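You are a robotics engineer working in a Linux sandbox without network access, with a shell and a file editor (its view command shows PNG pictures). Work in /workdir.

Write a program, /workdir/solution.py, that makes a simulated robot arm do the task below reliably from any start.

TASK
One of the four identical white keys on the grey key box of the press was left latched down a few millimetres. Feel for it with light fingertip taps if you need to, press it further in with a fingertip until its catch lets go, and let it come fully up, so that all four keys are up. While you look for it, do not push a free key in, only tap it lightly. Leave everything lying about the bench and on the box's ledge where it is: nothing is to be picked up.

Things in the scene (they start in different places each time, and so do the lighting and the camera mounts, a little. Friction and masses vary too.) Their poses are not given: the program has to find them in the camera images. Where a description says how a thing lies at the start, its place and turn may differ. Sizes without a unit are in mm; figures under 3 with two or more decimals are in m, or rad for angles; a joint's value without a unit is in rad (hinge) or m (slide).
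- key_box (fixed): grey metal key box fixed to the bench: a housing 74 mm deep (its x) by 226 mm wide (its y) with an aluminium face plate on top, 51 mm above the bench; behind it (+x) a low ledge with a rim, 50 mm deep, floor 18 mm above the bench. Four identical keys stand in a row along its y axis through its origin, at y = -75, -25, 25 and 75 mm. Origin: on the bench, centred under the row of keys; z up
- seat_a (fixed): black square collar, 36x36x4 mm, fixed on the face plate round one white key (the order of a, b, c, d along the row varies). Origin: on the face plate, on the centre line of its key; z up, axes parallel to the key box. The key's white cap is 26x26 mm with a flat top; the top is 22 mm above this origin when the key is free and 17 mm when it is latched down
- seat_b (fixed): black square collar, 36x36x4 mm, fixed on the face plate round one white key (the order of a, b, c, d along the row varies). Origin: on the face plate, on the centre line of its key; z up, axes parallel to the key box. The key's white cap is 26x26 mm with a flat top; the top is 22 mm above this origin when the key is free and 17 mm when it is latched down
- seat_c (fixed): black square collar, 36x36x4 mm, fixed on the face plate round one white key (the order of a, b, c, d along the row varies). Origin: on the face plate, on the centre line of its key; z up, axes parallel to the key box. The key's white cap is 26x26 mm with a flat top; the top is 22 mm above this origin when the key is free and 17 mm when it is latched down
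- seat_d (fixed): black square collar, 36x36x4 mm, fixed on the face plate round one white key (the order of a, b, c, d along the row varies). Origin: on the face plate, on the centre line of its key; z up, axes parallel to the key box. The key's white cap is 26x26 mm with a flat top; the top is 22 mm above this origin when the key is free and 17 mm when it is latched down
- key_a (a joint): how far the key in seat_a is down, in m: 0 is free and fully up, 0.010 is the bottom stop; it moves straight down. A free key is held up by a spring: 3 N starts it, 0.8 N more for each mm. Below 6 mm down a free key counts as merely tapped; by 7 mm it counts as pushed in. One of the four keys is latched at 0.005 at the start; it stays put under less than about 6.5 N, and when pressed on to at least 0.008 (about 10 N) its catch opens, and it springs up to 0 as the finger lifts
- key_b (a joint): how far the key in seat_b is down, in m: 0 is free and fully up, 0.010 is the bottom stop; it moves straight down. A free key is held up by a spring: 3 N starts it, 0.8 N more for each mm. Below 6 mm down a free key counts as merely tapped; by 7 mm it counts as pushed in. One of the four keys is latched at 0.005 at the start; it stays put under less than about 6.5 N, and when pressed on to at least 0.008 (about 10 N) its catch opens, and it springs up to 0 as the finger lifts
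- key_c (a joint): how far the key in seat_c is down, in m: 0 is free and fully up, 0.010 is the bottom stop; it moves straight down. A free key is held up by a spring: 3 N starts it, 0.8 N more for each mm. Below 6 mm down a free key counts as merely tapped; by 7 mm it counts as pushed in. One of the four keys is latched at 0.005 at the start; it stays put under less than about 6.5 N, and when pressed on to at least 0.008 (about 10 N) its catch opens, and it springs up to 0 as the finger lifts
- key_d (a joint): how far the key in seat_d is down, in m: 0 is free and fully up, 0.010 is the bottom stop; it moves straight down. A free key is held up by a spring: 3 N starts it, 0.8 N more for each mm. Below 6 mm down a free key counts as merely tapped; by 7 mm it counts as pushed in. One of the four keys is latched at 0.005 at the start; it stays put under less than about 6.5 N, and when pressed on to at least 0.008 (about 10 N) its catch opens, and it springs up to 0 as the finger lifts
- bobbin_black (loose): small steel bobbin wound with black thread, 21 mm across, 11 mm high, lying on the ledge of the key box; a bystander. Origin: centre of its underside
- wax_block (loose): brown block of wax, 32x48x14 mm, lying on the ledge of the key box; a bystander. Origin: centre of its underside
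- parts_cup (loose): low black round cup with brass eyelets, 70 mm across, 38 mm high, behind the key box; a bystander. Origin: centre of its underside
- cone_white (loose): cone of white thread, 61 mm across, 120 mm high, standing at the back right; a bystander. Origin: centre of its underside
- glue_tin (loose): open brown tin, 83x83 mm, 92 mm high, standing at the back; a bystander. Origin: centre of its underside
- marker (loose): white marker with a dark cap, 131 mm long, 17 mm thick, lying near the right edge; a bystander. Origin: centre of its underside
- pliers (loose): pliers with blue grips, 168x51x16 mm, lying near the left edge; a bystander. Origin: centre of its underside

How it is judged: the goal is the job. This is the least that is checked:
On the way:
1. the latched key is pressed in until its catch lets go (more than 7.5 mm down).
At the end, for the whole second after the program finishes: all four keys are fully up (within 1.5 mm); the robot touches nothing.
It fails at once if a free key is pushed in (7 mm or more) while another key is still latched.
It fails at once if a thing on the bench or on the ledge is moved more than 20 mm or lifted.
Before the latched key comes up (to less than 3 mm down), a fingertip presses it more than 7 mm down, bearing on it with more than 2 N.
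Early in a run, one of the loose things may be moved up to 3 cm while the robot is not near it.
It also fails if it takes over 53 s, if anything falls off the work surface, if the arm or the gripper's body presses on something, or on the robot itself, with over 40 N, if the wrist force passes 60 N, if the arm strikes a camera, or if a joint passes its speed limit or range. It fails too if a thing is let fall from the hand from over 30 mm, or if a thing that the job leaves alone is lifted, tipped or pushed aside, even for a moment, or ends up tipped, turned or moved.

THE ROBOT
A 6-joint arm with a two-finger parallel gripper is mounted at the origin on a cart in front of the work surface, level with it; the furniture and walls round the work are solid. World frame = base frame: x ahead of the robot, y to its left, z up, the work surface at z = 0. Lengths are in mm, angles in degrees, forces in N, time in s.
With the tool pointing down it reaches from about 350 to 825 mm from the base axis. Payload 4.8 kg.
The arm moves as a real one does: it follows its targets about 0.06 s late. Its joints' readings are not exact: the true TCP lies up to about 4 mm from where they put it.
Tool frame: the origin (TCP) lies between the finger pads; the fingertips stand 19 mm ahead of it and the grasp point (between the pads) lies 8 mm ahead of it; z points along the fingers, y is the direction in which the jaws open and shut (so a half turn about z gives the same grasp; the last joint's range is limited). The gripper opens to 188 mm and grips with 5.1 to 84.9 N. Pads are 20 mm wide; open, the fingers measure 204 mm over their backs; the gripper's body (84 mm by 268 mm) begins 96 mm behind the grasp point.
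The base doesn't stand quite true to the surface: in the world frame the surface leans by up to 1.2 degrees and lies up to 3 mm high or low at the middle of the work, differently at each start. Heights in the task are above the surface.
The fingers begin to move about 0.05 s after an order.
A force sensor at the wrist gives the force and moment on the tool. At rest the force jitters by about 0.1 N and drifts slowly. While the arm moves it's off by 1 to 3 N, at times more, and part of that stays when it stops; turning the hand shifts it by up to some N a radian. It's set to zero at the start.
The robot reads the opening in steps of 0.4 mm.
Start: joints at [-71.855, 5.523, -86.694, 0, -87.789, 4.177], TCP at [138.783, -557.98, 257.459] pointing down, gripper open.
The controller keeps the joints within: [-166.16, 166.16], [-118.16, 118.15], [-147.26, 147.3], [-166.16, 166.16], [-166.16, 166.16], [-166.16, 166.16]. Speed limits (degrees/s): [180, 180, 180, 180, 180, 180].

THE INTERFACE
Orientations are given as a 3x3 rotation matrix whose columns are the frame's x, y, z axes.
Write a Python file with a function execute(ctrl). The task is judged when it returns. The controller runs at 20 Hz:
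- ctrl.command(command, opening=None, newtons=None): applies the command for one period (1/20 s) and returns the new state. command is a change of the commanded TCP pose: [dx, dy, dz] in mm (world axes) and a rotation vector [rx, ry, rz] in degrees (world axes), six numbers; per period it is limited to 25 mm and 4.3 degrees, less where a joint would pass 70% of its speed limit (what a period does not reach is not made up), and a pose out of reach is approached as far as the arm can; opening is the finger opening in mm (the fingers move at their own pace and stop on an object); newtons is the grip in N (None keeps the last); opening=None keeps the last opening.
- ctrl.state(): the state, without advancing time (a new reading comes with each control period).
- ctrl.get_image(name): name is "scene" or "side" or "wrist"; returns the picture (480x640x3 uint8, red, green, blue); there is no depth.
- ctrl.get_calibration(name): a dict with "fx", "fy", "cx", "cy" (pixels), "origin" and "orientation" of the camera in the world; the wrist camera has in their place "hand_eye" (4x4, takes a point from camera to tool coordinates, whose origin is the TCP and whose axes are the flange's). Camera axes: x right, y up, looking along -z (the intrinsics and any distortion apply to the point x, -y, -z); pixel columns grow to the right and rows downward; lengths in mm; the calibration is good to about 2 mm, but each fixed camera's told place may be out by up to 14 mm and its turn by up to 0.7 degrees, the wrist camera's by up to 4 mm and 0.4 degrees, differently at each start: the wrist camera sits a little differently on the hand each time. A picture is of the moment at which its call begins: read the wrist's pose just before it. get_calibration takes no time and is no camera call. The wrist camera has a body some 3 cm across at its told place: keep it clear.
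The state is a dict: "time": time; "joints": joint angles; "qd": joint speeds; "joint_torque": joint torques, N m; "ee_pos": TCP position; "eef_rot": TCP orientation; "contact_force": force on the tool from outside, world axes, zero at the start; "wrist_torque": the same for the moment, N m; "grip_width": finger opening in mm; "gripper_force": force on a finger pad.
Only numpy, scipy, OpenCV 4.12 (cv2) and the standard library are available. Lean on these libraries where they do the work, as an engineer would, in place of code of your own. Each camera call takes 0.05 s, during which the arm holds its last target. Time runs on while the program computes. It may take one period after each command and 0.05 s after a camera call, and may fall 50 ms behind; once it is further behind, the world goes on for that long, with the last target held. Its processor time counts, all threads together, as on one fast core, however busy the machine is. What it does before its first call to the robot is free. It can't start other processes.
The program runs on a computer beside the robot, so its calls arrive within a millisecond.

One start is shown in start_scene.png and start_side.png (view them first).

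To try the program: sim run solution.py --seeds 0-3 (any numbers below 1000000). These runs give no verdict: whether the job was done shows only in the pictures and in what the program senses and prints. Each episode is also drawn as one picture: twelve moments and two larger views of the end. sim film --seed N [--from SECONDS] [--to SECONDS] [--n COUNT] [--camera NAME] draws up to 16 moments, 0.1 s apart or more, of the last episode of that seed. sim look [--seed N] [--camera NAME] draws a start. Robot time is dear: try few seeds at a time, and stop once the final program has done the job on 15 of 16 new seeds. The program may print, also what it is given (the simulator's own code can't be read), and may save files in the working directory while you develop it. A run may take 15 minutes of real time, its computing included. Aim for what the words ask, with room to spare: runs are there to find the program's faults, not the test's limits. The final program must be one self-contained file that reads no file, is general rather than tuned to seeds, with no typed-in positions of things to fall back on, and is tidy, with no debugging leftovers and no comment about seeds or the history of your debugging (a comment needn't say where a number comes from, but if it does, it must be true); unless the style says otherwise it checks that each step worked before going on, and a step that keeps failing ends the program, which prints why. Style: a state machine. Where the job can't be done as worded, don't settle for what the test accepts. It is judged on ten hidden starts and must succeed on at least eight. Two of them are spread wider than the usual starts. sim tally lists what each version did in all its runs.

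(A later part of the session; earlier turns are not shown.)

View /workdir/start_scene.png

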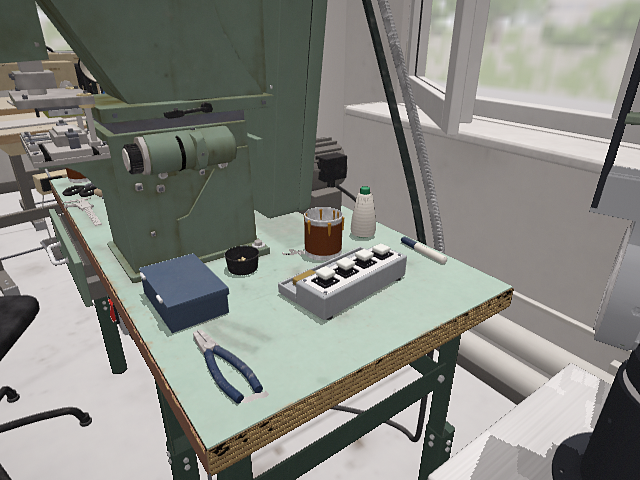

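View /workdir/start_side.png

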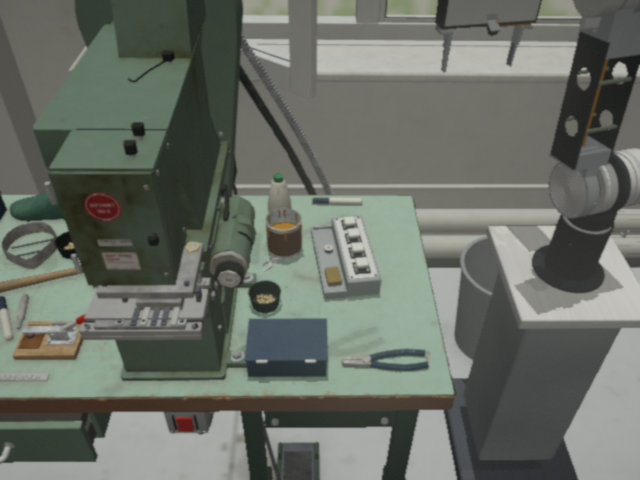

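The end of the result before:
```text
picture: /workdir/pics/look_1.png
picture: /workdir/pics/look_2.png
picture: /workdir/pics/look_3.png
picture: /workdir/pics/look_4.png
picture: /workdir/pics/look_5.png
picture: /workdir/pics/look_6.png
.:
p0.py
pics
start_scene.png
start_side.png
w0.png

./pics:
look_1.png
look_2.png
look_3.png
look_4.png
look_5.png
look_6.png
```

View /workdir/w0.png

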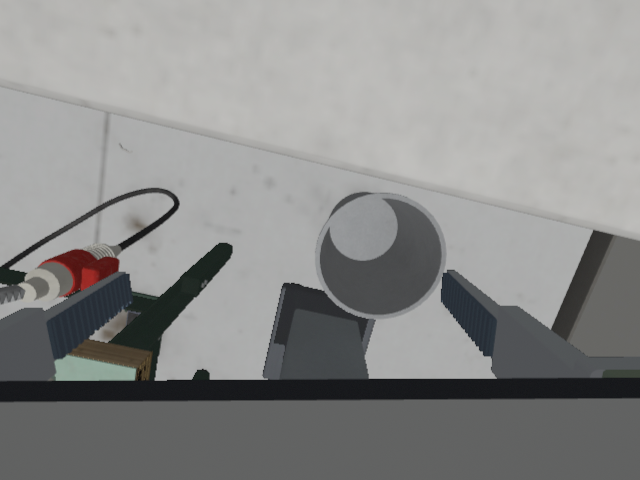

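```bash
cd /workdir; python3 -c "
import cv2,numpy as np
I=[cv2.imread(f'pics/look_{i}.png') for i in range(1,7)];print(I[0].shape)
cv2.imwrite('m.png',np.vstack([np.hstack(I[:3]),np.hstack(I[3:])]) if I[0].shape[1]<700 else np.vstack(I))"
```

View /workdir/m.png

```text
(480, 640, 3)
```

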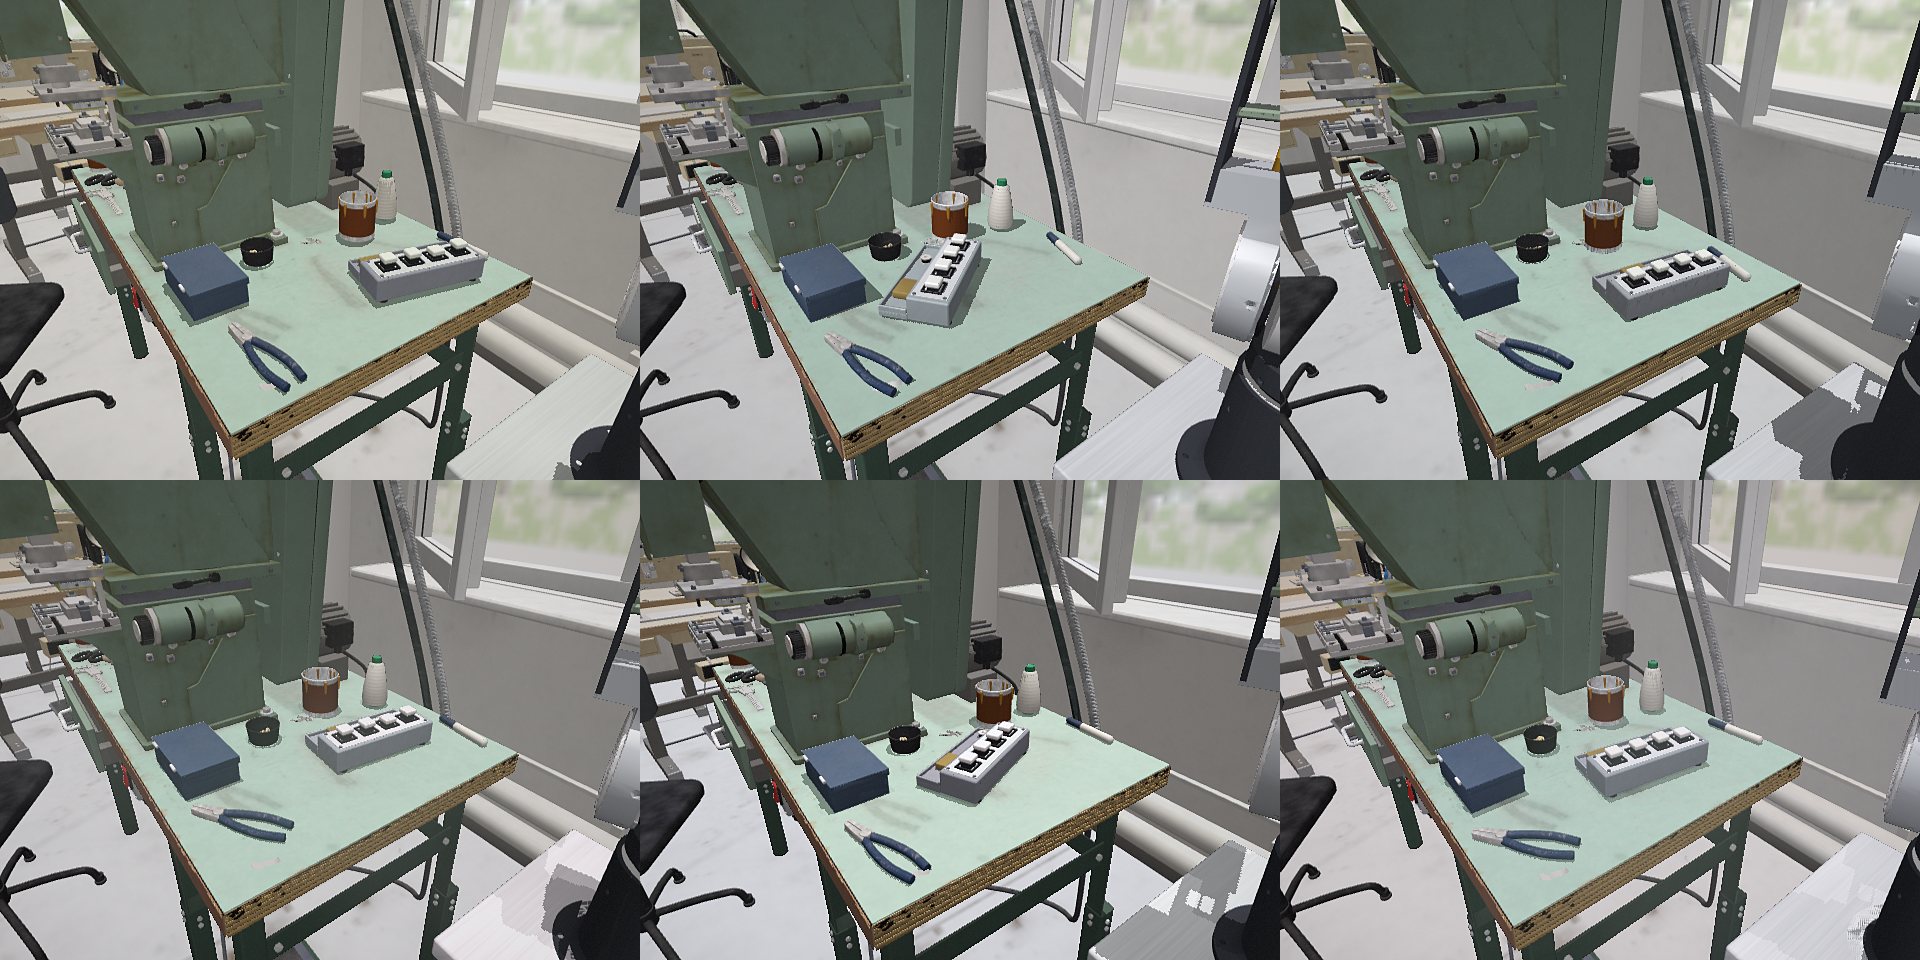

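```bash
cd /workdir; cat > tri.py <<'E'
import numpy as np
np.set_printoptions(precision=0,suppress=True)
A=(442.14,327.5,242.7,np.array([-57.09,426.68,460.3]),np.array([[-0.6125,0.3567,-0.7054],[-0.7897,-0.3158,0.526],[-0.0351,0.8792,0.4751]]))
B=(587.6,327,250.6,np.array([569.4,992.3,935]),np.array([[-0.9997,-0.0184,0.0165],[0.0246,-0.6601,0.7508],[-0.0029,0.751,0.6603]]))
def ray(c,p): return c[4]@np.array([(p[0]-c[1])/c[0],-(p[1]-c[2])/c[0],-1])
def pl(c,p,z): d=ray(c,p);return c[3]+d*(z-c[3][2])/d[2]
def tri(p,q):
    a,b=ray(A,p),ray(B,q);t=np.linalg.lstsq(np.c_[a,-b],B[3]-A[3],rcond=None)[0];return A[3]+a*t[0],B[3]+b*t[1]
print('cone',tri((365,188),(278,176)));print('key',tri((325,271),(361,263)),tri((381,248),(349,220)))
print('corner',pl(A,(513,290),0),pl(B,(413,196),0),pl(A,(208,450),0),pl(B,(452,396),0))
print('knob',tri((130,158),(230,277)),'tin',pl(A,(323,215),92))
print('press base',pl(B,(225,375),0))
print('hose',tri((440,240),(328,192)),tri((385,20),(245,45)))
print('head',pl(B,(165,170),450),pl(B,(165,170),550))
E
python3 tri.py
```

```text
cone (array([ 667., -229.,   77.]), array([ 665., -245.,  100.]))
key (array([473.,  40.,  50.]), array([473.,  35.,  55.])) (array([ 491., -113.,   32.]), array([ 491., -127.,   49.]))
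corner [ 266. -223.    0.] [ 309. -287.   -0.] [312. 340.   0.] [321. 349.   0.]
knob (array([721., 253., 244.]), array([720., 261., 236.])) tin [587. -45.  92.]
press base [753. 290.   0.]
hose (array([ 537., -358.,  -55.]), array([ 536., -369.,  -41.])) (array([ 717., -331.,  425.]), array([ 725., -322.,  405.]))
head [793. 253. 450.] [747. 406. 550.]
```

```bash
cd /workdir; mkdir -p d; cat > p1.py <<'E'
import numpy as np, cv2, pickle
from scipy.spatial.transform import Rotation as Ro
def down(y): return Ro.from_euler('z',y).as_matrix()@np.diag([1.,-1,-1])
def execute(ctrl):
    np.set_printoptions(precision=2,suppress=True)
    s=ctrl.state();P=s['ee_pos'].copy();R=s['eef_rot'].copy()
    def step(p,r):
        nonlocal P,R
        s=ctrl.command(np.r_[p-P,Ro.from_matrix(r@R.T).as_rotvec(degrees=True)],0,20);P,R=p,r;return s
    a=np.array([np.hypot(*P[:2]),np.arctan2(P[1],P[0]),P[2],np.arctan2(R[1,0],R[0,0])])
    out=[]
    for b,n in (([440,0,290,0],50),([450,-.05,150,0],25)):
        b=np.array(b)
        for t in np.linspace(0,1,n+1)[1:]:
            c=a+(b-a)*(3*t*t-2*t**3);step(np.array([c[0]*np.cos(c[1]),c[0]*np.sin(c[1]),c[2]]),down(c[3]))
        a=b
        for i in range(12):
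            s=step(P,R)
            if i%2:print(s['ee_pos']-P,Ro.from_matrix(s['eef_rot']@R.T).as_rotvec(degrees=True),s['contact_force'],s['grip_width'])
        out.append((s,ctrl.get_calibration('wrist'),ctrl.get_image('wrist')))
    print(s['joints'])
    pickle.dump(out,open('d/%d.pkl'%int(out[0][1]['fx']*1e3),'wb'))
E
sim run p1.py --seeds 1-2; python3 -c "
import cv2,numpy as np,glob,pickle
cv2.imwrite('m.png',np.vstack([np.hstack([o[2][...,::-1] for o in pickle.load(open(f,'rb'))]) for f in glob.glob('d/*.pkl')]))"
```

View /workdir/m.png

```text
seed 1: ran (6.35 s)
  peaks (forces smoothed over 0.04 s; joint_speed as a share of its limit): {'wrist_N': 2.79, 'joint_speed': 0.26}
  printed:
    [0.73 0.34 6.1 ] [-0.22 -0.41  0.41] [ 0.49  1.97 -1.59] 0.372
    [0.75 0.35 6.16] [-0.21 -0.42  0.4 ] [ 0.38  2.18 -1.45] 0.372
    [0.71 0.36 6.13] [-0.22 -0.41  0.41] [ 0.44  2.38 -1.47] 0.372
    [0.75 0.26 6.17] [-0.22 -0.42  0.39] [ 0.27  2.4  -1.54] 0.372
    [ 0.75 -0.19  6.15] [-0.22 -0.41  0.34] [ 0.14  2.14 -1.45] 0.372
    [ 0.74 -0.53  6.15] [-0.22 -0.41  0.29] [ 0.34  2.23 -1.45] 0.372
    [ 0.9  -1.25  6.31] [-0.26 -0.45  0.24] [ 0.63  2.35 -1.07] 0.372
    [ 0.88 -1.27  6.28] [-0.26 -0.45  0.23] [ 0.68  2.14 -1.42] 0.372
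    [ 0.89 -1.26  6.26] [-0.26 -0.45  0.24] [ 0.39  2.05 -1.66] 0.372
    [ 0.89 -1.22  6.27] [-0.26 -0.45  0.24] [ 0.46  2.3  -1.54] 0.372
    [ 0.91 -1.24  6.27] [-0.26 -0.45  0.24] [ 0.36  2.2  -1.43] 0.372
    [ 0.88 -1.26  6.26] [-0.26 -0.45  0.24] [ 0.33  2.08 -1.38] 0.372
    [   2.53  -11.63 -114.12   -0.29  -77.07    2.35]
seed 2: ran (6.35 s)
  peaks (forces smoothed over 0.04 s; joint_speed as a share of its limit): {'wrist_N': 3.24, 'joint_speed': 0.27}
  printed:
    [-3.4  -2.55  6.02] [-0.15 -0.57 -0.08] [-0.15  0.66 -1.64] 0.372
    [-3.38 -2.69  6.04] [-0.18 -0.58 -0.08] [-0.05  0.79 -1.58] 0.372
    [-3.36 -2.76  6.08] [-0.19 -0.58 -0.06] [-0.04  0.96 -1.72] 0.372
    [-3.29 -2.8   6.08] [-0.2  -0.59 -0.04] [-0.34  1.07 -1.76] 0.372
    [-2.92 -2.79  6.07] [-0.2  -0.65 -0.04] [ 0.17  0.87 -1.5 ] 0.372
    [-2.71 -3.08  6.07] [-0.19 -0.69 -0.07] [ 0.01  1.07 -1.75] 0.372
    [-2.29 -3.99  6.25] [-0.22 -0.77 -0.14] [-0.02  1.37 -1.06] 0.372
    [-2.29 -3.98  6.23] [-0.22 -0.77 -0.14] [ 0.1   1.09 -1.38] 0.372
    [-2.32 -3.97  6.18] [-0.22 -0.76 -0.14] [-0.07  0.96 -1.41] 0.372
    [-2.32 -3.99  6.19] [-0.22 -0.76 -0.14] [ 0.04  1.03 -1.6 ] 0.372
    [-2.33 -3.97  6.2 ] [-0.22 -0.76 -0.14] [-0.    1.02 -1.65] 0.372
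    [-2.31 -3.98  6.2 ] [-0.22 -0.76 -0.14] [ 0.02  1.05 -1.73] 0.372
    [   2.18  -12.42 -114.8    -0.26  -76.87    2.38]
seed 1 drawn, picture: /workdir/pics/film_3_1.png
seed 2 drawn, picture: /workdir/pics/film_3_2.png
2 run
```

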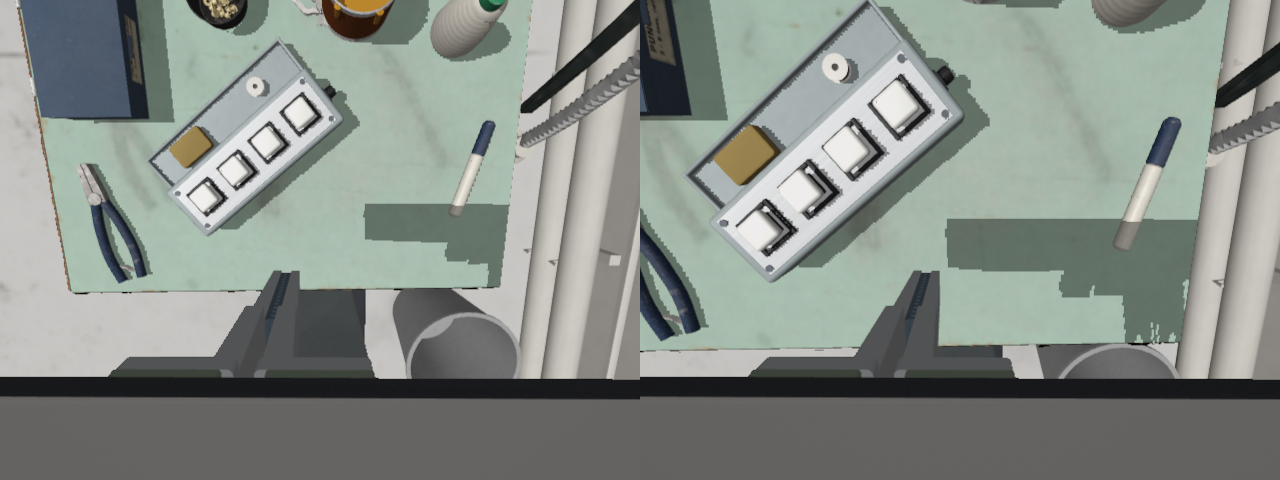

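```bash
cd /workdir; python3 -c "
import cv2,numpy as np,glob,pickle
o=pickle.load(open(glob.glob('d/*.pkl')[0],'rb'))
a=cv2.resize(o[0][2][50:250,150:350,::-1],(800,800),interpolation=cv2.INTER_CUBIC);b=cv2.resize(o[1][2][40:310,60:330,::-1],(800,800),interpolation=cv2.INTER_CUBIC)
cv2.imwrite('m.png',np.hstack([a,b]))"
```

View /workdir/m.png

View /workdir/pics/film_3_1.png

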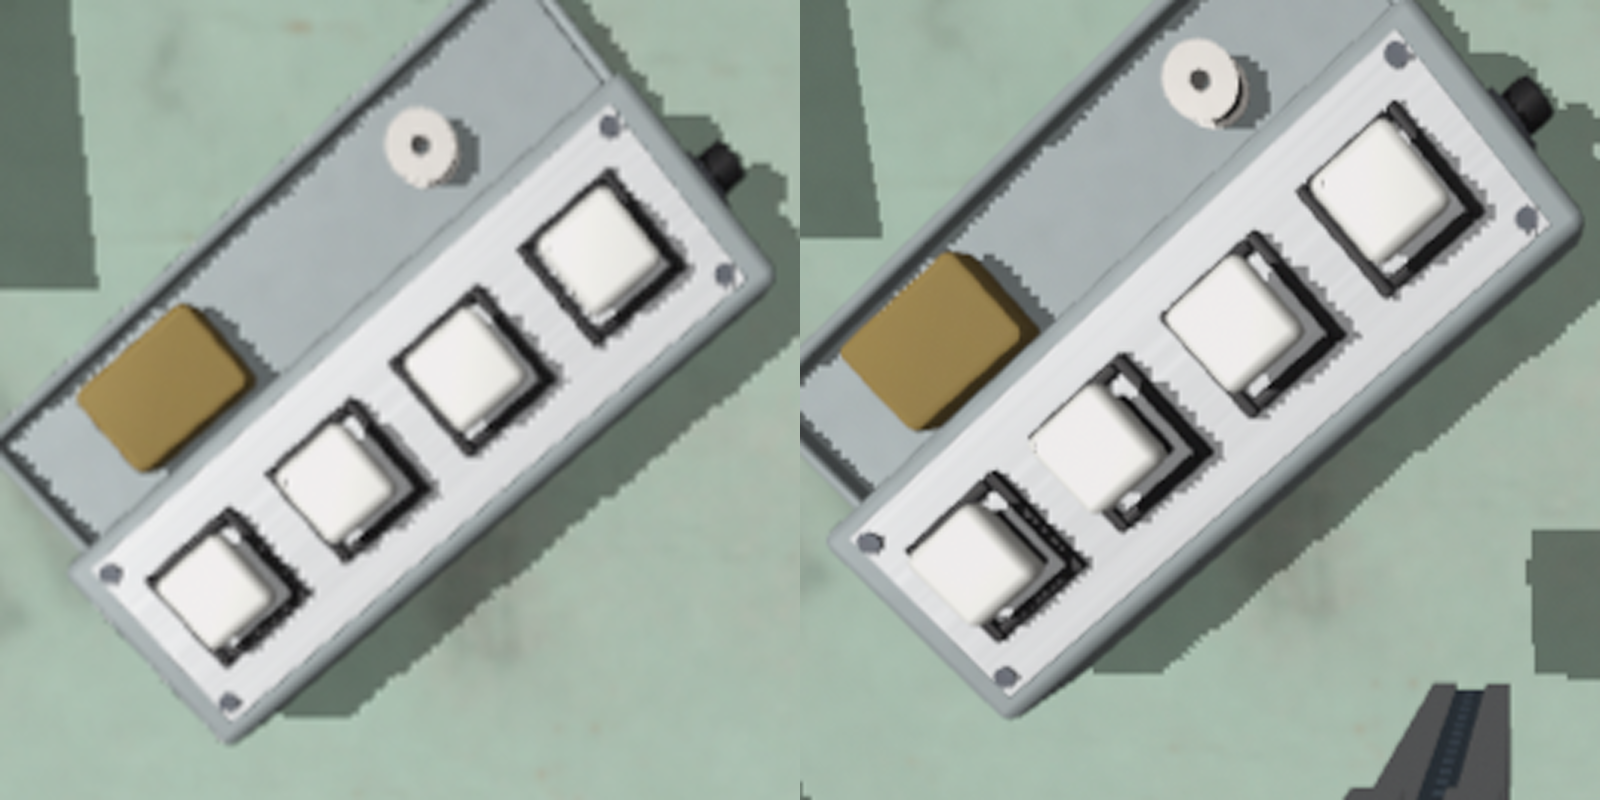

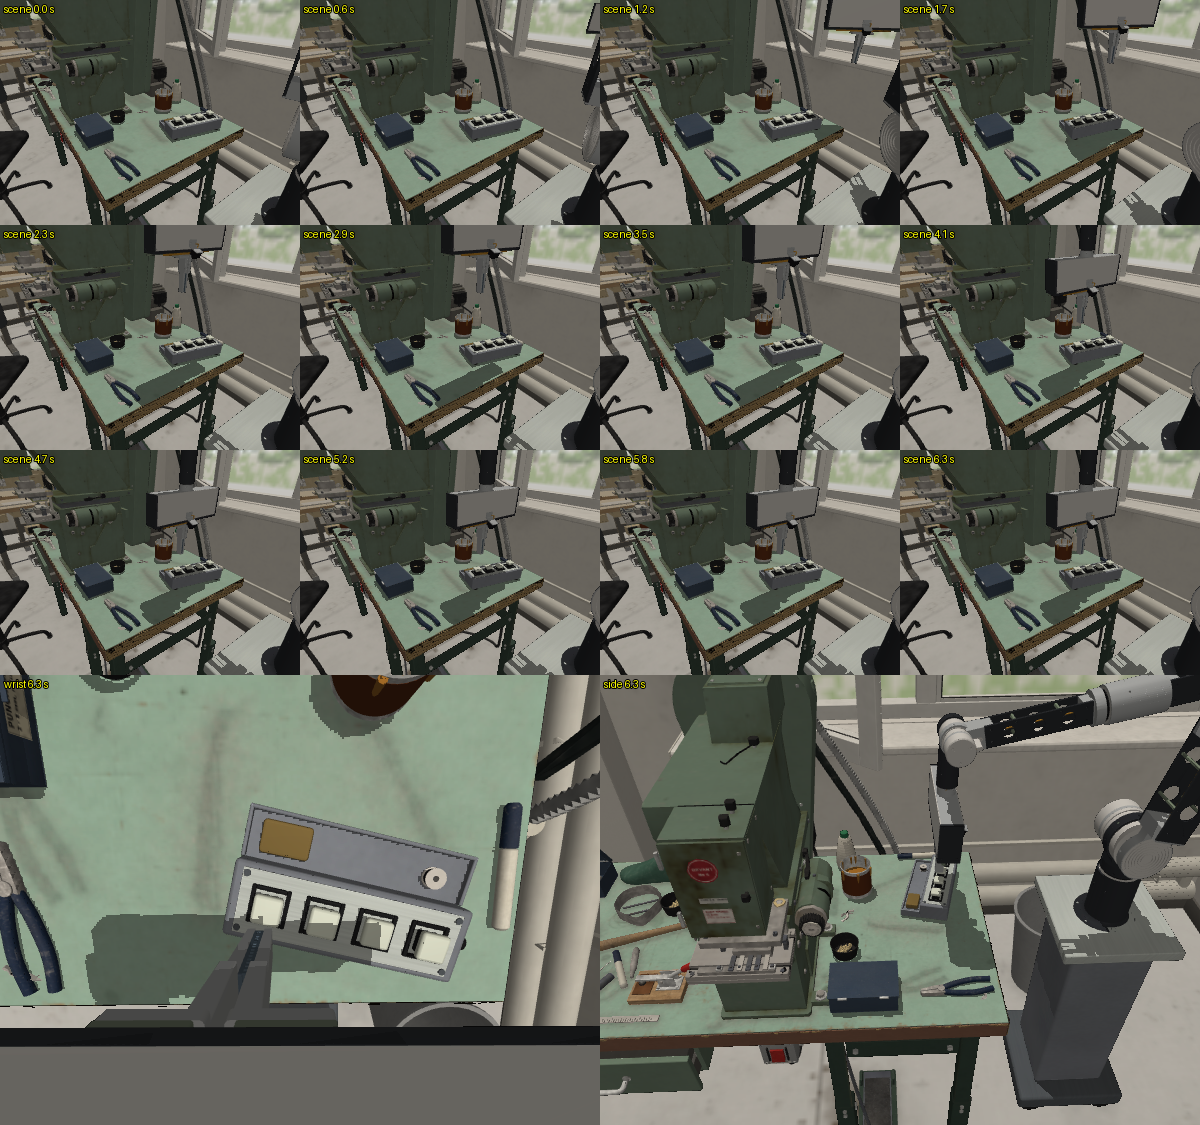

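```bash
cd /workdir; cat > head.py <<'E'
"""Release the one latched key of the press's key box.

The wrist camera finds the row of four black collars. The shut fingertips then
tap each key to measure its height, press the low one until its catch opens,
and tap it again to check that it has come up level with the others.
Lengths are in mm, forces in N, times in s and angles in rad.
"""
from enum import Enum, auto

import cv2
import numpy as np
from scipy.ndimage import map_coordinates
from scipy.optimize import minimize
from scipy.spatial.transform import Rotation

# Key box
KEY_Y = np.array([-75.0, -25.0, 25.0, 75.0])
COLLAR_TOP = 55.0
COLLAR_HALF = 18.0
FREE_KEY_TOP = 73.0
LATCH_DEPTH = 5.0

# Robot
PERIOD = 0.05
TIP_AHEAD = 19.0
GRIP = 20.0
MIN_REACH = 370.0

# Vision
MAP_STEP = 2.0                          # mm per pixel of the top-down map
MAP_HALF = np.array([220.0, 340.0])     # its reach from the TCP, in x and y
MIN_CONTRAST = 0.2                      # of the faintest collar of a true row


# ---------------------------------------------------------------- vision

def key_centres(row):
    """World xy of the four keys of a row given as (x, y, yaw)."""
    return row[:2] + np.outer(KEY_Y, [-np.sin(row[2]), np.cos(row[2])])


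def squares(row, half):
    """World xy of points on a square round each key, shaped (key, point, 2)."""
    side = half * (1 + 1j * np.linspace(-1, 1, 12, endpoint=False))
    ring = np.concatenate([side * 1j ** k for k in range(4)]) * np.exp(1j * row[2])
    return key_centres(row)[:, None] + np.c_[ring.real, ring.imag]


class WristView:
    """One wrist picture, reduced to its thin dark features."""

    def __init__(self, state, calibration, image):
        self.cal = calibration
        hand_eye = np.asarray(calibration["hand_eye"])
        self.tcp = np.asarray(state["ee_pos"])
        self.rotation = state["eef_rot"] @ hand_eye[:3, :3]
        self.origin = self.tcp + state["eef_rot"] @ hand_eye[:3, 3]
        grey = image.max(axis=2).astype(np.float32)
        disc = cv2.getStructuringElement(cv2.MORPH_ELLIPSE, (17, 17))
        surround = cv2.morphologyEx(grey, cv2.MORPH_CLOSE, disc)
        self.dark = cv2.GaussianBlur((surround - grey) / (surround + 15), (0, 0), 0.8)

    def darkness(self, xy):
        """Darkness at world points lying at the height of the collars."""
        world = np.insert(xy, 2, COLLAR_TOP, axis=-1)
        x, y, z = np.moveaxis((world - self.origin) @ self.rotation, -1, 0)
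        column = self.cal["cx"] - self.cal["fx"] * x / z
        line = self.cal["cy"] + self.cal["fy"] * y / z
        return map_coordinates(self.dark, [line, column], order=1)

    def contrast(self, row):
        """For each key, how much darker its collar is than the plate and the cap."""
        collar, plate, cap = (self.darkness(squares(row, half)).mean(axis=1)
                              for half in (COLLAR_HALF - 1.5, COLLAR_HALF + 2.5, 6.0))
        return collar - 0.7 * plate - 0.3 * cap

    def candidates(self):
        """The best template matches of the four collars in a top-down map."""
        corner = self.tcp[:2] - MAP_HALF
        cells = np.indices((2 * MAP_HALF / MAP_STEP).astype(int))
        plan = self.darkness(corner + MAP_STEP * np.moveaxis(cells, 0, -1))
        radius = int((KEY_Y[-1] + 1.5 * COLLAR_HALF) / MAP_STEP)
        matches = []
        for yaw in np.radians(np.arange(-90, 90, 3)):
            kernel = np.zeros((2 * radius + 1,) * 2, np.float32)
            for half, weight in ((COLLAR_HALF - 1.5, 1.0), (COLLAR_HALF + 5, -0.6), (6.0, -0.4)):
                cell = np.rint(squares(np.array([0, 0, yaw]), half) / MAP_STEP).astype(int) + radius
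                np.add.at(kernel, (cell[..., 0], cell[..., 1]), weight)
            response = cv2.filter2D(plan, -1, kernel, borderType=cv2.BORDER_CONSTANT)
            _, score, _, (j, i) = cv2.minMaxLoc(response)
            matches.append((score, np.r_[corner + MAP_STEP * np.array([i, j]), yaw]))
        return [row for _, row in sorted(matches, key=lambda match: -match[0])[:3]]

    def refine(self, row):
        simplex = row + np.vstack([np.zeros(3), np.diag([1.5, 1.5, 0.02])])
        return minimize(lambda r: -self.contrast(r).mean(), row, method="Nelder-Mead",
                        options={"initial_simplex": simplex, "xatol": 0.05, "maxfev": 100}).x

    def find_row(self):
        """(x, y, yaw) of the row of keys, or None unless all four collars show."""
        row = max(map(self.refine, self.candidates()), key=lambda r: self.contrast(r).min())
        return row if self.contrast(row).min() > MIN_CONTRAST else None
E
cat > t.py <<'E'
from head import *
import glob,pickle,time
for f in glob.glob('d/*.pkl'):
  for o in pickle.load(open(f,'rb')):
    t=time.process_time();v=WristView(*o);r=v.find_row();print(r,v.contrast(r),time.process_time()-t)
E
python3 t.py
cat head.py > p2.py; cat >> p2.py <<'E'
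import pickle
def down(y): return Rotation.from_euler('z',y).as_matrix()@np.diag([1.,-1,-1])
def execute(ctrl):
    np.set_printoptions(precision=2,suppress=True)
    for i in range(8): s=ctrl.command(np.zeros(6),0,20);print(s['ee_pos'])
    P=s['ee_pos'].copy();R=s['eef_rot'].copy()
    def step(p,r):
        nonlocal P,R
        s=ctrl.command(np.r_[p-P,Rotation.from_matrix(r@R.T).as_rotvec(degrees=True)],0,20);P,R=p,r;log.append(np.r_[s['time'],P,s['ee_pos'],s['contact_force']]);return s
    log=[]
    a=np.array([np.hypot(*P[:2]),np.arctan2(P[1],P[0]),P[2],np.arctan2(R[1,0],R[0,0])]);b=np.array([440,0,290,0])
    for t in np.linspace(0,1,41)[1:]:
        c=a+(b-a)*(3*t*t-2*t**3);step(np.array([c[0]*np.cos(c[1]),c[0]*np.sin(c[1]),c[2]]),down(c[3]))
    def go(p,n,w=6):
        a=P.copy()
        for t in np.linspace(0,1,n+1)[1:]: step(a+(p-a)*(3*t*t-2*t**3),R)
        for i in range(w): step(P,R)
    out=[]
    def look():
        out.append((ctrl.state(),ctrl.get_calibration('wrist'),ctrl.get_image('wrist')));v=WristView(*out[-1]);r=v.find_row();print(r,v.contrast(r));return r
    go(P,1);r=look();go(np.r_[r[:2]+[-40,20],145],24);r=look()
    for k in key_centres(r):
        go(np.r_[k,106],14);f0=np.mean([l[9] for l in log[-3:]])
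        out.append((ctrl.state(),ctrl.get_calibration('wrist'),ctrl.get_image('wrist')))
        while P[2]>75:
            if step(P-[0,0,.4],R)['contact_force'][2]-f0>3.5:break
        go(P,1);go(np.r_[k,106],8,0)
    np.save('log.npy',log);pickle.dump(out,open('tap.pkl','wb'))
E
sim run p2.py --seeds 2; python3 -c "import matplotlib"
```

```text
[509.88671047  57.4192124    0.68870385] [0.5695667  0.55349773 0.48002386 0.49195135] 0.204978977
[510.19324242  57.2069502    0.68740559] [0.5526581 0.4509921 0.4221234 0.4401314] 0.1969365380000001
seed 2: ran (25.95 s, 0.4 s of it while the program computed)
  peaks (forces smoothed over 0.04 s; joint_speed as a share of its limit): {'wrist_N': 5.94, 'joint_speed': 0.33}
  printed:
    [ 141.16 -553.92  250.68]
    [ 141.14 -554.    250.81]
    [ 141.15 -554.13  251.14]
    [ 141.18 -553.88  250.55]
    [ 141.17 -554.13  251.14]
    [ 141.17 -553.95  250.72]
    [ 141.21 -553.98  250.81]
    [ 141.23 -554.06  251.01]
    [509.86  57.42   0.69] [0.56 0.55 0.48 0.49]
    [511.09  57.52   0.69] [0.64 0.67 0.58 0.53]
seed 2 drawn, picture: /workdir/pics/film_4_2.png
1 run
Traceback (most recent call last):
  File "<string>", line 1, in <module>
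    import matplotlib
ModuleNotFoundError: No module named 'matplotlib'
```

```bash
cd /workdir; python3 -c "
import numpy as np,pickle,cv2
np.set_printoptions(precision=2,suppress=True,linewidth=150,threshold=1e6)
L=np.load('log.npy');print(L[90:270])
o=pickle.load(open('tap.pkl','rb'));I=[x[2][...,::-1] for x in o]
cv2.imwrite('m.png',np.vstack([np.hstack(I[:3]),np.hstack(I[3:])]))"
```

View /workdir/m.png

```text
[[  5.45 558.72  -0.41 106.   553.03 -12.78 109.99   1.36  -4.2   -2.58]
 [  5.5  558.72  -0.41 106.   554.29 -11.63 109.69  -0.22   0.93  -2.31]
 [  5.55 558.72  -0.41 106.   554.83 -10.58 110.38  -0.33  -1.25  -1.06]
 [  5.6  558.72  -0.41 106.   555.19  -9.23 110.81   0.14   1.83  -1.19]
 [  5.65 558.72  -0.41 106.   555.14  -7.99 110.92  -0.22   1.95  -2.01]
 [  5.7  558.72  -0.41 106.   554.89  -7.32 111.02   0.09   1.92  -1.46]
 [  5.75 558.72  -0.41 106.   554.76  -7.79 111.17   0.16   0.44  -1.62]
 [  5.85 558.72  -0.41 105.6  554.4   -7.45 111.34  -0.2    0.99  -1.37]
 [  5.9  558.72  -0.41 105.2  554.36  -7.41 111.28   0.1    0.53  -1.58]
 [  5.95 558.72  -0.41 104.8  554.33  -7.24 111.31  -0.23   1.13  -1.57]
 [  6.   558.72  -0.41 104.4  554.32  -7.27 111.28   0.03   0.76  -1.6 ]
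 [  6.05 558.72  -0.41 104.   554.29  -7.19 111.28  -0.29   1.09  -1.39]
 [  6.1  558.72  -0.41 103.6  554.29  -7.21 111.27  -0.05   0.92  -1.49]
 [  6.15 558.72  -0.41 103.2  554.38  -7.17 111.27  -0.09   1.18  -1.61]
 [  6.2  558.72  -0.41 102.8  554.53  -7.13 111.27   0.14   1.06  -1.61]
 [  6.25 558.72  -0.41 102.4  554.75  -7.08 111.24  -0.02   0.67  -1.57]
 [  6.3  558.72  -0.41 102.   555.01  -7.06 111.2    0.27   0.84  -1.17]
 [  6.35 558.72  -0.41 101.6  555.26  -7.06 110.73  -0.02   1.52  -1.45]
 [  6.4  558.72  -0.41 101.2  555.34  -7.04 110.07  -0.18   0.73  -1.6 ]
 [  6.45 558.72  -0.41 100.8  555.16  -7.05 109.19   0.3    0.9   -1.28]
 [  6.5  558.72  -0.41 100.4  554.95  -7.07 108.41  -0.05   0.71  -1.63]
 [  6.55 558.72  -0.41 100.   554.77  -7.07 107.65   0.31   0.89  -1.71]
 [  6.6  558.72  -0.41  99.6  554.62  -7.1  106.95  -0.23   0.52  -1.76]
 [  6.65 558.72  -0.41  99.2  554.52  -7.14 106.37  -0.17   0.72  -1.99]
 [  6.7  558.72  -0.41  98.8  554.51  -7.1  105.84   0.19   1.12  -1.86]
 [  6.75 558.72  -0.41  98.4  554.45  -7.09 105.31   0.38   1.11  -1.63]
 [  6.8  558.72  -0.41  98.   554.39  -7.1  104.84   0.5    1.15  -1.67]
 [  6.85 558.72  -0.41  97.6  554.39  -7.1  104.35   0.25   0.88  -1.35]
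 [  6.9  558.72  -0.41  97.2  554.39  -7.1  103.94  -0.     0.94  -1.35]
 [  6.95 558.72  -0.41  96.8  554.37  -7.1  103.5    0.11   0.99  -1.53]
 [  7.   558.72  -0.41  96.4  554.33  -7.11 103.05   0.27   0.97  -1.51]
 [  7.05 558.72  -0.41  96.   554.38  -7.11 102.68  -0.02   1.07  -1.48]
 [  7.1  558.72  -0.41  95.6  554.35  -7.08 102.24  -0.03   1.    -1.38]
 [  7.15 558.72  -0.41  95.2  554.35  -7.1  101.84   0.25   1.    -1.27]
 [  7.2  558.72  -0.41  94.8  554.35  -7.1  101.41   0.05   0.84  -1.4 ]
 [  7.25 558.72  -0.41  94.4  554.33  -7.08 101.01  -0.23   0.87  -1.42]
 [  7.3  558.72  -0.41  94.   554.36  -7.11 100.64   0.04   0.93  -1.3 ]
 [  7.35 558.72  -0.41  93.6  554.38  -7.1  100.22  -0.36   1.09  -1.57]
 [  7.4  558.72  -0.41  93.2  554.35  -7.1   99.82  -0.13   1.01  -1.58]
 [  7.45 558.72  -0.41  92.8  554.37  -7.1   99.43   0.02   0.86  -1.49]
 [  7.5  558.72  -0.41  92.4  554.34  -7.1   98.99   0.07   0.99  -1.54]
 [  7.55 558.72  -0.41  92.   554.36  -6.96  98.62   0.14   0.89  -1.42]
 [  7.6  558.72  -0.41  91.6  554.33  -6.89  98.16   0.04   0.98  -1.32]
 [  7.65 558.72  -0.41  91.2  554.33  -6.93  97.78  -0.11   0.7   -1.45]
 [  7.7  558.72  -0.41  90.8  554.33  -6.91  97.37  -0.02   1.15  -1.67]
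 [  7.75 558.72  -0.41  90.4  554.34  -6.92  96.98  -0.06   0.9   -1.85]
 [  7.8  558.72  -0.41  90.   554.29  -6.92  96.54  -0.2    0.97  -1.4 ]
 [  7.85 558.72  -0.41  89.6  554.35  -6.92  96.19  -0.31   0.67  -1.64]
 [  7.9  558.72  -0.41  89.2  554.33  -6.9   95.76  -0.43   0.71  -1.54]
 [  7.95 558.72  -0.41  88.8  554.34  -6.9   95.36  -0.23   0.86  -1.54]
 [  8.   558.72  -0.41  88.4  554.35  -6.9   94.98   0.03   1.03  -1.26]
 [  8.05 558.72  -0.41  88.   554.33  -7.14  94.56   0.01   0.99  -1.32]
 [  8.1  558.72  -0.41  87.6  554.32  -7.25  94.18   0.25   0.91  -0.96]
 [  8.15 558.72  -0.41  87.2  554.34  -7.33  93.81   0.12   0.76  -1.31]
 [  8.2  558.72  -0.41  86.8  554.3   -7.37  93.35   0.05   0.87  -1.33]
 [  8.25 558.72  -0.41  86.4  554.32  -7.38  92.96  -0.04   1.07  -1.51]
 [  8.3  558.72  -0.41  86.   554.36  -7.37  92.58  -0.11   1.11  -1.43]
 [  8.35 558.72  -0.41  85.6  554.35  -7.37  92.19   0.03   1.08  -1.47]
 [  8.4  558.72  -0.41  85.2  554.34  -7.37  91.81   0.18   1.    -1.54]
 [  8.45 558.72  -0.41  84.8  554.31  -7.37  91.36   0.34   0.66  -1.65]
 [  8.5  558.72  -0.41  84.4  554.34  -7.4   90.97   0.2    0.71  -1.64]
 [  8.55 558.72  -0.41  84.   554.33  -7.37  90.55   0.25   1.05  -1.67]
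 [  8.6  558.72  -0.41  83.6  554.31  -7.4   90.16   0.19   0.87  -1.8 ]
 [  8.65 558.72  -0.41  83.2  554.32  -7.39  89.76   0.12   0.79  -1.57]
 [  8.7  558.72  -0.41  82.8  554.35  -7.39  89.39   0.16   0.85  -1.56]
 [  8.75 558.72  -0.41  82.4  554.31  -7.41  89.03   0.1    1.01  -0.29]
 [  8.8  558.72  -0.41  82.   554.31  -7.41  89.    -0.     1.03   0.95]
 [  8.85 558.72  -0.41  81.6  554.29  -7.4   88.83  -0.07   1.11   1.57]
 [  8.9  558.72  -0.41  81.2  554.31  -7.38  88.49   0.09   1.33   1.77]
 [  8.95 558.72  -0.41  80.8  554.32  -7.39  88.08  -0.23   1.22   1.87]
 [  9.   558.72  -0.41  80.8  554.3   -7.38  87.68  -0.29   1.34   2.16]
 [  9.05 558.72  -0.41  80.8  554.29  -7.37  87.5   -0.15   1.19   2.4 ]
 [  9.1  558.72  -0.41  80.8  554.32  -7.39  87.48  -0.28   1.29   2.48]
 [  9.15 558.72  -0.41  80.8  554.32  -7.38  87.4   -0.17   1.16   2.46]
 [  9.2  558.72  -0.41  80.8  554.34  -7.36  87.37  -0.27   1.38   2.45]
 [  9.25 558.72  -0.41  80.8  554.28  -7.38  87.24  -0.26   1.33   2.59]
 [  9.3  558.72  -0.41  80.8  554.31  -7.37  87.22  -0.29   1.25   2.6 ]
 [  9.35 558.72  -0.41  81.88 554.33  -7.4   87.22  -0.2    1.36   2.47]
 [  9.4  558.72  -0.41  84.74 554.32  -7.4   87.21   0.18   1.4    2.48]
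 [  9.45 558.72  -0.41  88.77 554.31  -7.38  87.34   0.32   1.33   1.18]
 [  9.5  558.72  -0.41  93.4  554.15  -7.4   89.36   2.58   0.26  -3.61]
 [  9.55 558.72  -0.41  98.03 552.67  -7.5   93.68   0.78   0.84  -3.06]
 [  9.6  558.72  -0.41 102.06 551.29  -7.6   99.     0.4   -0.43  -2.19]
 [  9.65 558.72  -0.41 104.92 550.83  -7.66 104.17   0.    -0.16  -0.8 ]
 [  9.7  558.72  -0.41 106.   552.1   -7.54 108.1    1.12   0.09  -0.24]
 [  9.75 558.26   0.15 106.   552.98  -7.52 110.21   0.65   0.53  -0.83]
 [  9.8  556.96   1.73 106.   553.26  -7.44 110.87   0.33   0.37  -2.8 ]
 [  9.85 554.97   4.15 106.   553.33  -7.01 112.61   0.51   0.6   -1.32]
 [  9.9  552.43   7.25 106.   553.4   -6.03 113.94   0.42   0.27  -0.68]
 [  9.95 549.47  10.85 106.   552.    -4.4  114.01   1.75  -0.12  -1.46]
 [ 10.   546.22  14.79 106.   547.67  -0.8  113.78  -0.74   0.84  -0.25]
 [ 10.05 542.85  18.9  106.   543.15   4.55 113.44   0.12   1.41  -0.52]
 [ 10.1  539.47  23.01 106.   538.65   9.85 113.21   0.56   0.23  -1.8 ]
 [ 10.15 536.23  26.95 106.   534.26  15.25 113.04  -0.23   0.83  -1.93]
 [ 10.2  533.26  30.55 106.   530.47  20.69 112.83  -0.67  -0.18  -1.73]
 [ 10.25 530.72  33.65 106.   527.26  26.29 112.78  -0.51   1.95  -1.11]
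 [ 10.3  528.73  36.07 106.   524.69  28.8  112.8    0.1    0.23  -2.01]
 [ 10.35 527.43  37.65 106.   522.87  31.01 112.62  -0.47   0.58  -1.74]
 [ 10.4  526.97  38.21 106.   521.88  32.52 112.54  -0.9    1.83  -1.65]
 [ 10.45 526.97  38.21 106.   521.73  32.71 112.54  -0.33   1.21  -1.55]
 [ 10.5  526.97  38.21 106.   521.88  32.63 112.45   0.04   0.61  -1.57]
 [ 10.55 526.97  38.21 106.   522.    32.75 112.43   0.     1.31  -1.7 ]
 [ 10.6  526.97  38.21 106.   522.18  32.67 112.47   0.01   0.64  -1.55]
 [ 10.65 526.97  38.21 106.   522.24  32.75 112.43   0.07   1.15  -1.77]
 [ 10.7  526.97  38.21 106.   522.31  32.71 112.46   0.27   0.96  -1.52]
 [ 10.8  526.97  38.21 105.6  522.46  32.73 112.46  -0.11   0.74  -1.41]
 [ 10.85 526.97  38.21 105.2  522.7   32.79 112.4    0.29   0.77  -1.29]
 [ 10.9  526.97  38.21 104.8  522.63  32.59 112.02   0.05   0.84  -1.27]
 [ 10.95 526.97  38.21 104.4  522.6   32.35 111.75  -0.01   0.75  -1.52]
 [ 11.   526.97  38.21 104.   522.73  32.13 111.54   0.1    0.85  -1.62]
 [ 11.05 526.97  38.21 103.6  522.78  31.94 111.32   0.01   0.97  -1.35]
 [ 11.1  526.97  38.21 103.2  522.83  31.66 111.05  -0.32   0.92  -1.55]
 [ 11.15 526.97  38.21 102.8  522.94  31.41 110.91  -0.03   0.93  -1.62]
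 [ 11.2  526.97  38.21 102.4  522.98  31.34 110.67   0.07   1.1   -1.3 ]
 [ 11.25 526.97  38.21 102.   523.02  31.29 110.4   -0.41   0.89  -1.2 ]
 [ 11.3  526.97  38.21 101.6  523.03  31.24 109.71  -0.18   1.05  -1.31]
 [ 11.35 526.97  38.21 101.2  522.89  31.15 108.99  -0.33   0.76  -1.78]
 [ 11.4  526.97  38.21 100.8  522.83  31.13 108.34  -0.     0.69  -1.33]
 [ 11.45 526.97  38.21 100.4  522.79  31.11 107.71   0.03   0.94  -1.35]
 [ 11.5  526.97  38.21 100.   522.71  31.08 107.11  -0.18   0.91  -1.68]
 [ 11.55 526.97  38.21  99.6  522.68  31.09 106.58   0.07   0.92  -1.38]
 [ 11.6  526.97  38.21  99.2  522.66  31.06 106.07  -0.1    0.93  -1.64]
 [ 11.65 526.97  38.21  98.8  522.68  31.09 105.59  -0.03   0.84  -1.62]
 [ 11.7  526.97  38.21  98.4  522.66  31.07 105.14   0.02   1.1   -1.59]
 [ 11.75 526.97  38.21  98.   522.64  31.11 104.7    0.21   1.07  -1.41]
 [ 11.8  526.97  38.21  97.6  522.59  31.07 104.26  -0.17   0.99  -1.31]
 [ 11.85 526.97  38.21  97.2  522.63  31.07 103.86   0.24   0.68  -1.24]
 [ 11.9  526.97  38.21  96.8  522.59  31.09 103.43  -0.04   0.89  -1.25]
 [ 11.95 526.97  38.21  96.4  522.62  31.07 103.02   0.12   0.91  -1.  ]
 [ 12.   526.97  38.21  96.   522.65  31.07 102.64   0.06   0.86  -1.23]
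 [ 12.05 526.97  38.21  95.6  522.61  31.07 102.21   0.14   0.87  -1.4 ]
 [ 12.1  526.97  38.21  95.2  522.61  31.08 101.82   0.1    1.01  -1.64]
 [ 12.15 526.97  38.21  94.8  522.63  31.1  101.42   0.19   1.16  -1.62]
 [ 12.2  526.97  38.21  94.4  522.6   31.07 100.99   0.17   0.78  -1.44]
 [ 12.25 526.97  38.21  94.   522.6   31.07 100.6    0.32   0.86  -1.64]
 [ 12.3  526.97  38.21  93.6  522.62  31.08 100.22   0.1    0.89  -1.44]
 [ 12.35 526.97  38.21  93.2  522.6   31.1   99.8    0.13   0.93  -1.4 ]
 [ 12.4  526.97  38.21  92.8  522.62  31.1   99.42   0.03   1.11  -1.32]
 [ 12.45 526.97  38.21  92.4  522.61  31.07  99.01   0.12   0.88  -1.48]
 [ 12.5  526.97  38.21  92.   522.61  31.08  98.61   0.1    0.53  -1.62]
 [ 12.55 526.97  38.21  91.6  522.58  31.08  98.19   0.12   0.65  -1.66]
 [ 12.6  526.97  38.21  91.2  522.6   31.1   97.81  -0.17   0.72  -1.68]
 [ 12.65 526.97  38.21  90.8  522.62  31.08  97.41  -0.02   0.8   -1.34]
 [ 12.7  526.97  38.21  90.4  522.61  31.1   97.     0.07   0.61  -1.21]
 [ 12.75 526.97  38.21  90.   522.61  31.07  96.59   0.28   0.99  -1.32]
 [ 12.8  526.97  38.21  89.6  522.61  31.1   96.19   0.1    1.22  -1.4 ]
 [ 12.85 526.97  38.21  89.2  522.62  31.09  95.83  -0.06   1.33  -1.26]
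 [ 12.9  526.97  38.21  88.8  522.58  31.09  95.4   -0.18   1.1   -1.54]
 [ 12.95 526.97  38.21  88.4  522.62  31.07  95.02   0.09   0.65  -1.41]
 [ 13.   526.97  38.21  88.   522.61  31.09  94.6    0.     0.84  -1.57]
 [ 13.05 526.97  38.21  87.6  522.6   31.09  94.2    0.1    1.14  -1.47]
 [ 13.1  526.97  38.21  87.2  522.62  31.09  93.83   0.19   1.12  -1.48]
 [ 13.15 526.97  38.21  86.8  522.58  31.08  93.4    0.25   0.9   -1.38]
 [ 13.2  526.97  38.21  86.4  522.57  31.08  92.98   0.1    0.84  -1.6 ]
 [ 13.25 526.97  38.21  86.   522.59  31.1   92.59  -0.08   1.3   -1.33]
 [ 13.3  526.97  38.21  85.6  522.61  31.08  92.21  -0.19   1.26  -1.39]
 [ 13.35 526.97  38.21  85.2  522.6   31.11  91.79   0.01   0.98  -1.87]
 [ 13.4  526.97  38.21  84.8  522.61  31.09  91.43   0.08   0.86  -1.49]
 [ 13.45 526.97  38.21  84.4  522.61  31.08  91.    -0.21   0.85  -1.51]
 [ 13.5  526.97  38.21  84.   522.58  31.1   90.6    0.06   0.89  -1.48]
 [ 13.55 526.97  38.21  83.6  522.62  31.11  90.23  -0.15   1.01  -1.62]
 [ 13.6  526.97  38.21  83.2  522.6   31.09  89.8   -0.25   0.65  -1.56]
 [ 13.65 526.97  38.21  82.8  522.6   31.09  89.52  -0.45   1.05   0.72]
 [ 13.7  526.97  38.21  82.4  522.63  31.08  89.45  -0.89   0.92   1.41]
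 [ 13.75 526.97  38.21  82.   522.63  31.09  89.11  -1.01   0.98   1.5 ]
 [ 13.8  526.97  38.21  81.6  522.62  31.09  88.7   -1.22   0.94   1.98]
 [ 13.85 526.97  38.21  81.6  522.65  31.11  88.37  -1.06   0.9    1.89]
 [ 13.9  526.97  38.21  81.6  522.61  31.11  88.23  -1.11   1.16   2.26]
 [ 13.95 526.97  38.21  81.6  522.61  31.11  88.19  -1.28   1.15   2.3 ]
 [ 14.   526.97  38.21  81.6  522.6   31.09  88.11  -1.29   1.02   2.29]
 [ 14.05 526.97  38.21  81.6  522.63  31.1   88.1   -1.16   1.17   2.47]
 [ 14.1  526.97  38.21  81.6  522.61  31.11  88.03  -1.13   1.09   2.44]
 [ 14.15 526.97  38.21  81.6  522.6   31.11  88.01  -1.22   1.17   2.44]
 [ 14.2  526.97  38.21  82.65 522.64  31.12  88.02  -1.22   1.1    2.27]
 [ 14.25 526.97  38.21  85.41 522.61  31.1   88.03  -0.48   1.27   2.01]
 [ 14.3  526.97  38.21  89.32 522.61  31.08  88.27   0.5    1.5    0.72]
 [ 14.35 526.97  38.21  93.8  522.56  31.09  90.29   0.33   0.64  -3.12]
 [ 14.4  526.97  38.21  98.28 521.66  30.97  94.5    0.35   0.18  -3.28]
 [ 14.45 526.97  38.21 102.19 520.79  30.8   99.8   -0.18   0.89  -1.28]
 [ 14.5  526.97  38.21 104.95 520.28  30.72 104.8   -0.09   0.69  -0.88]]
```

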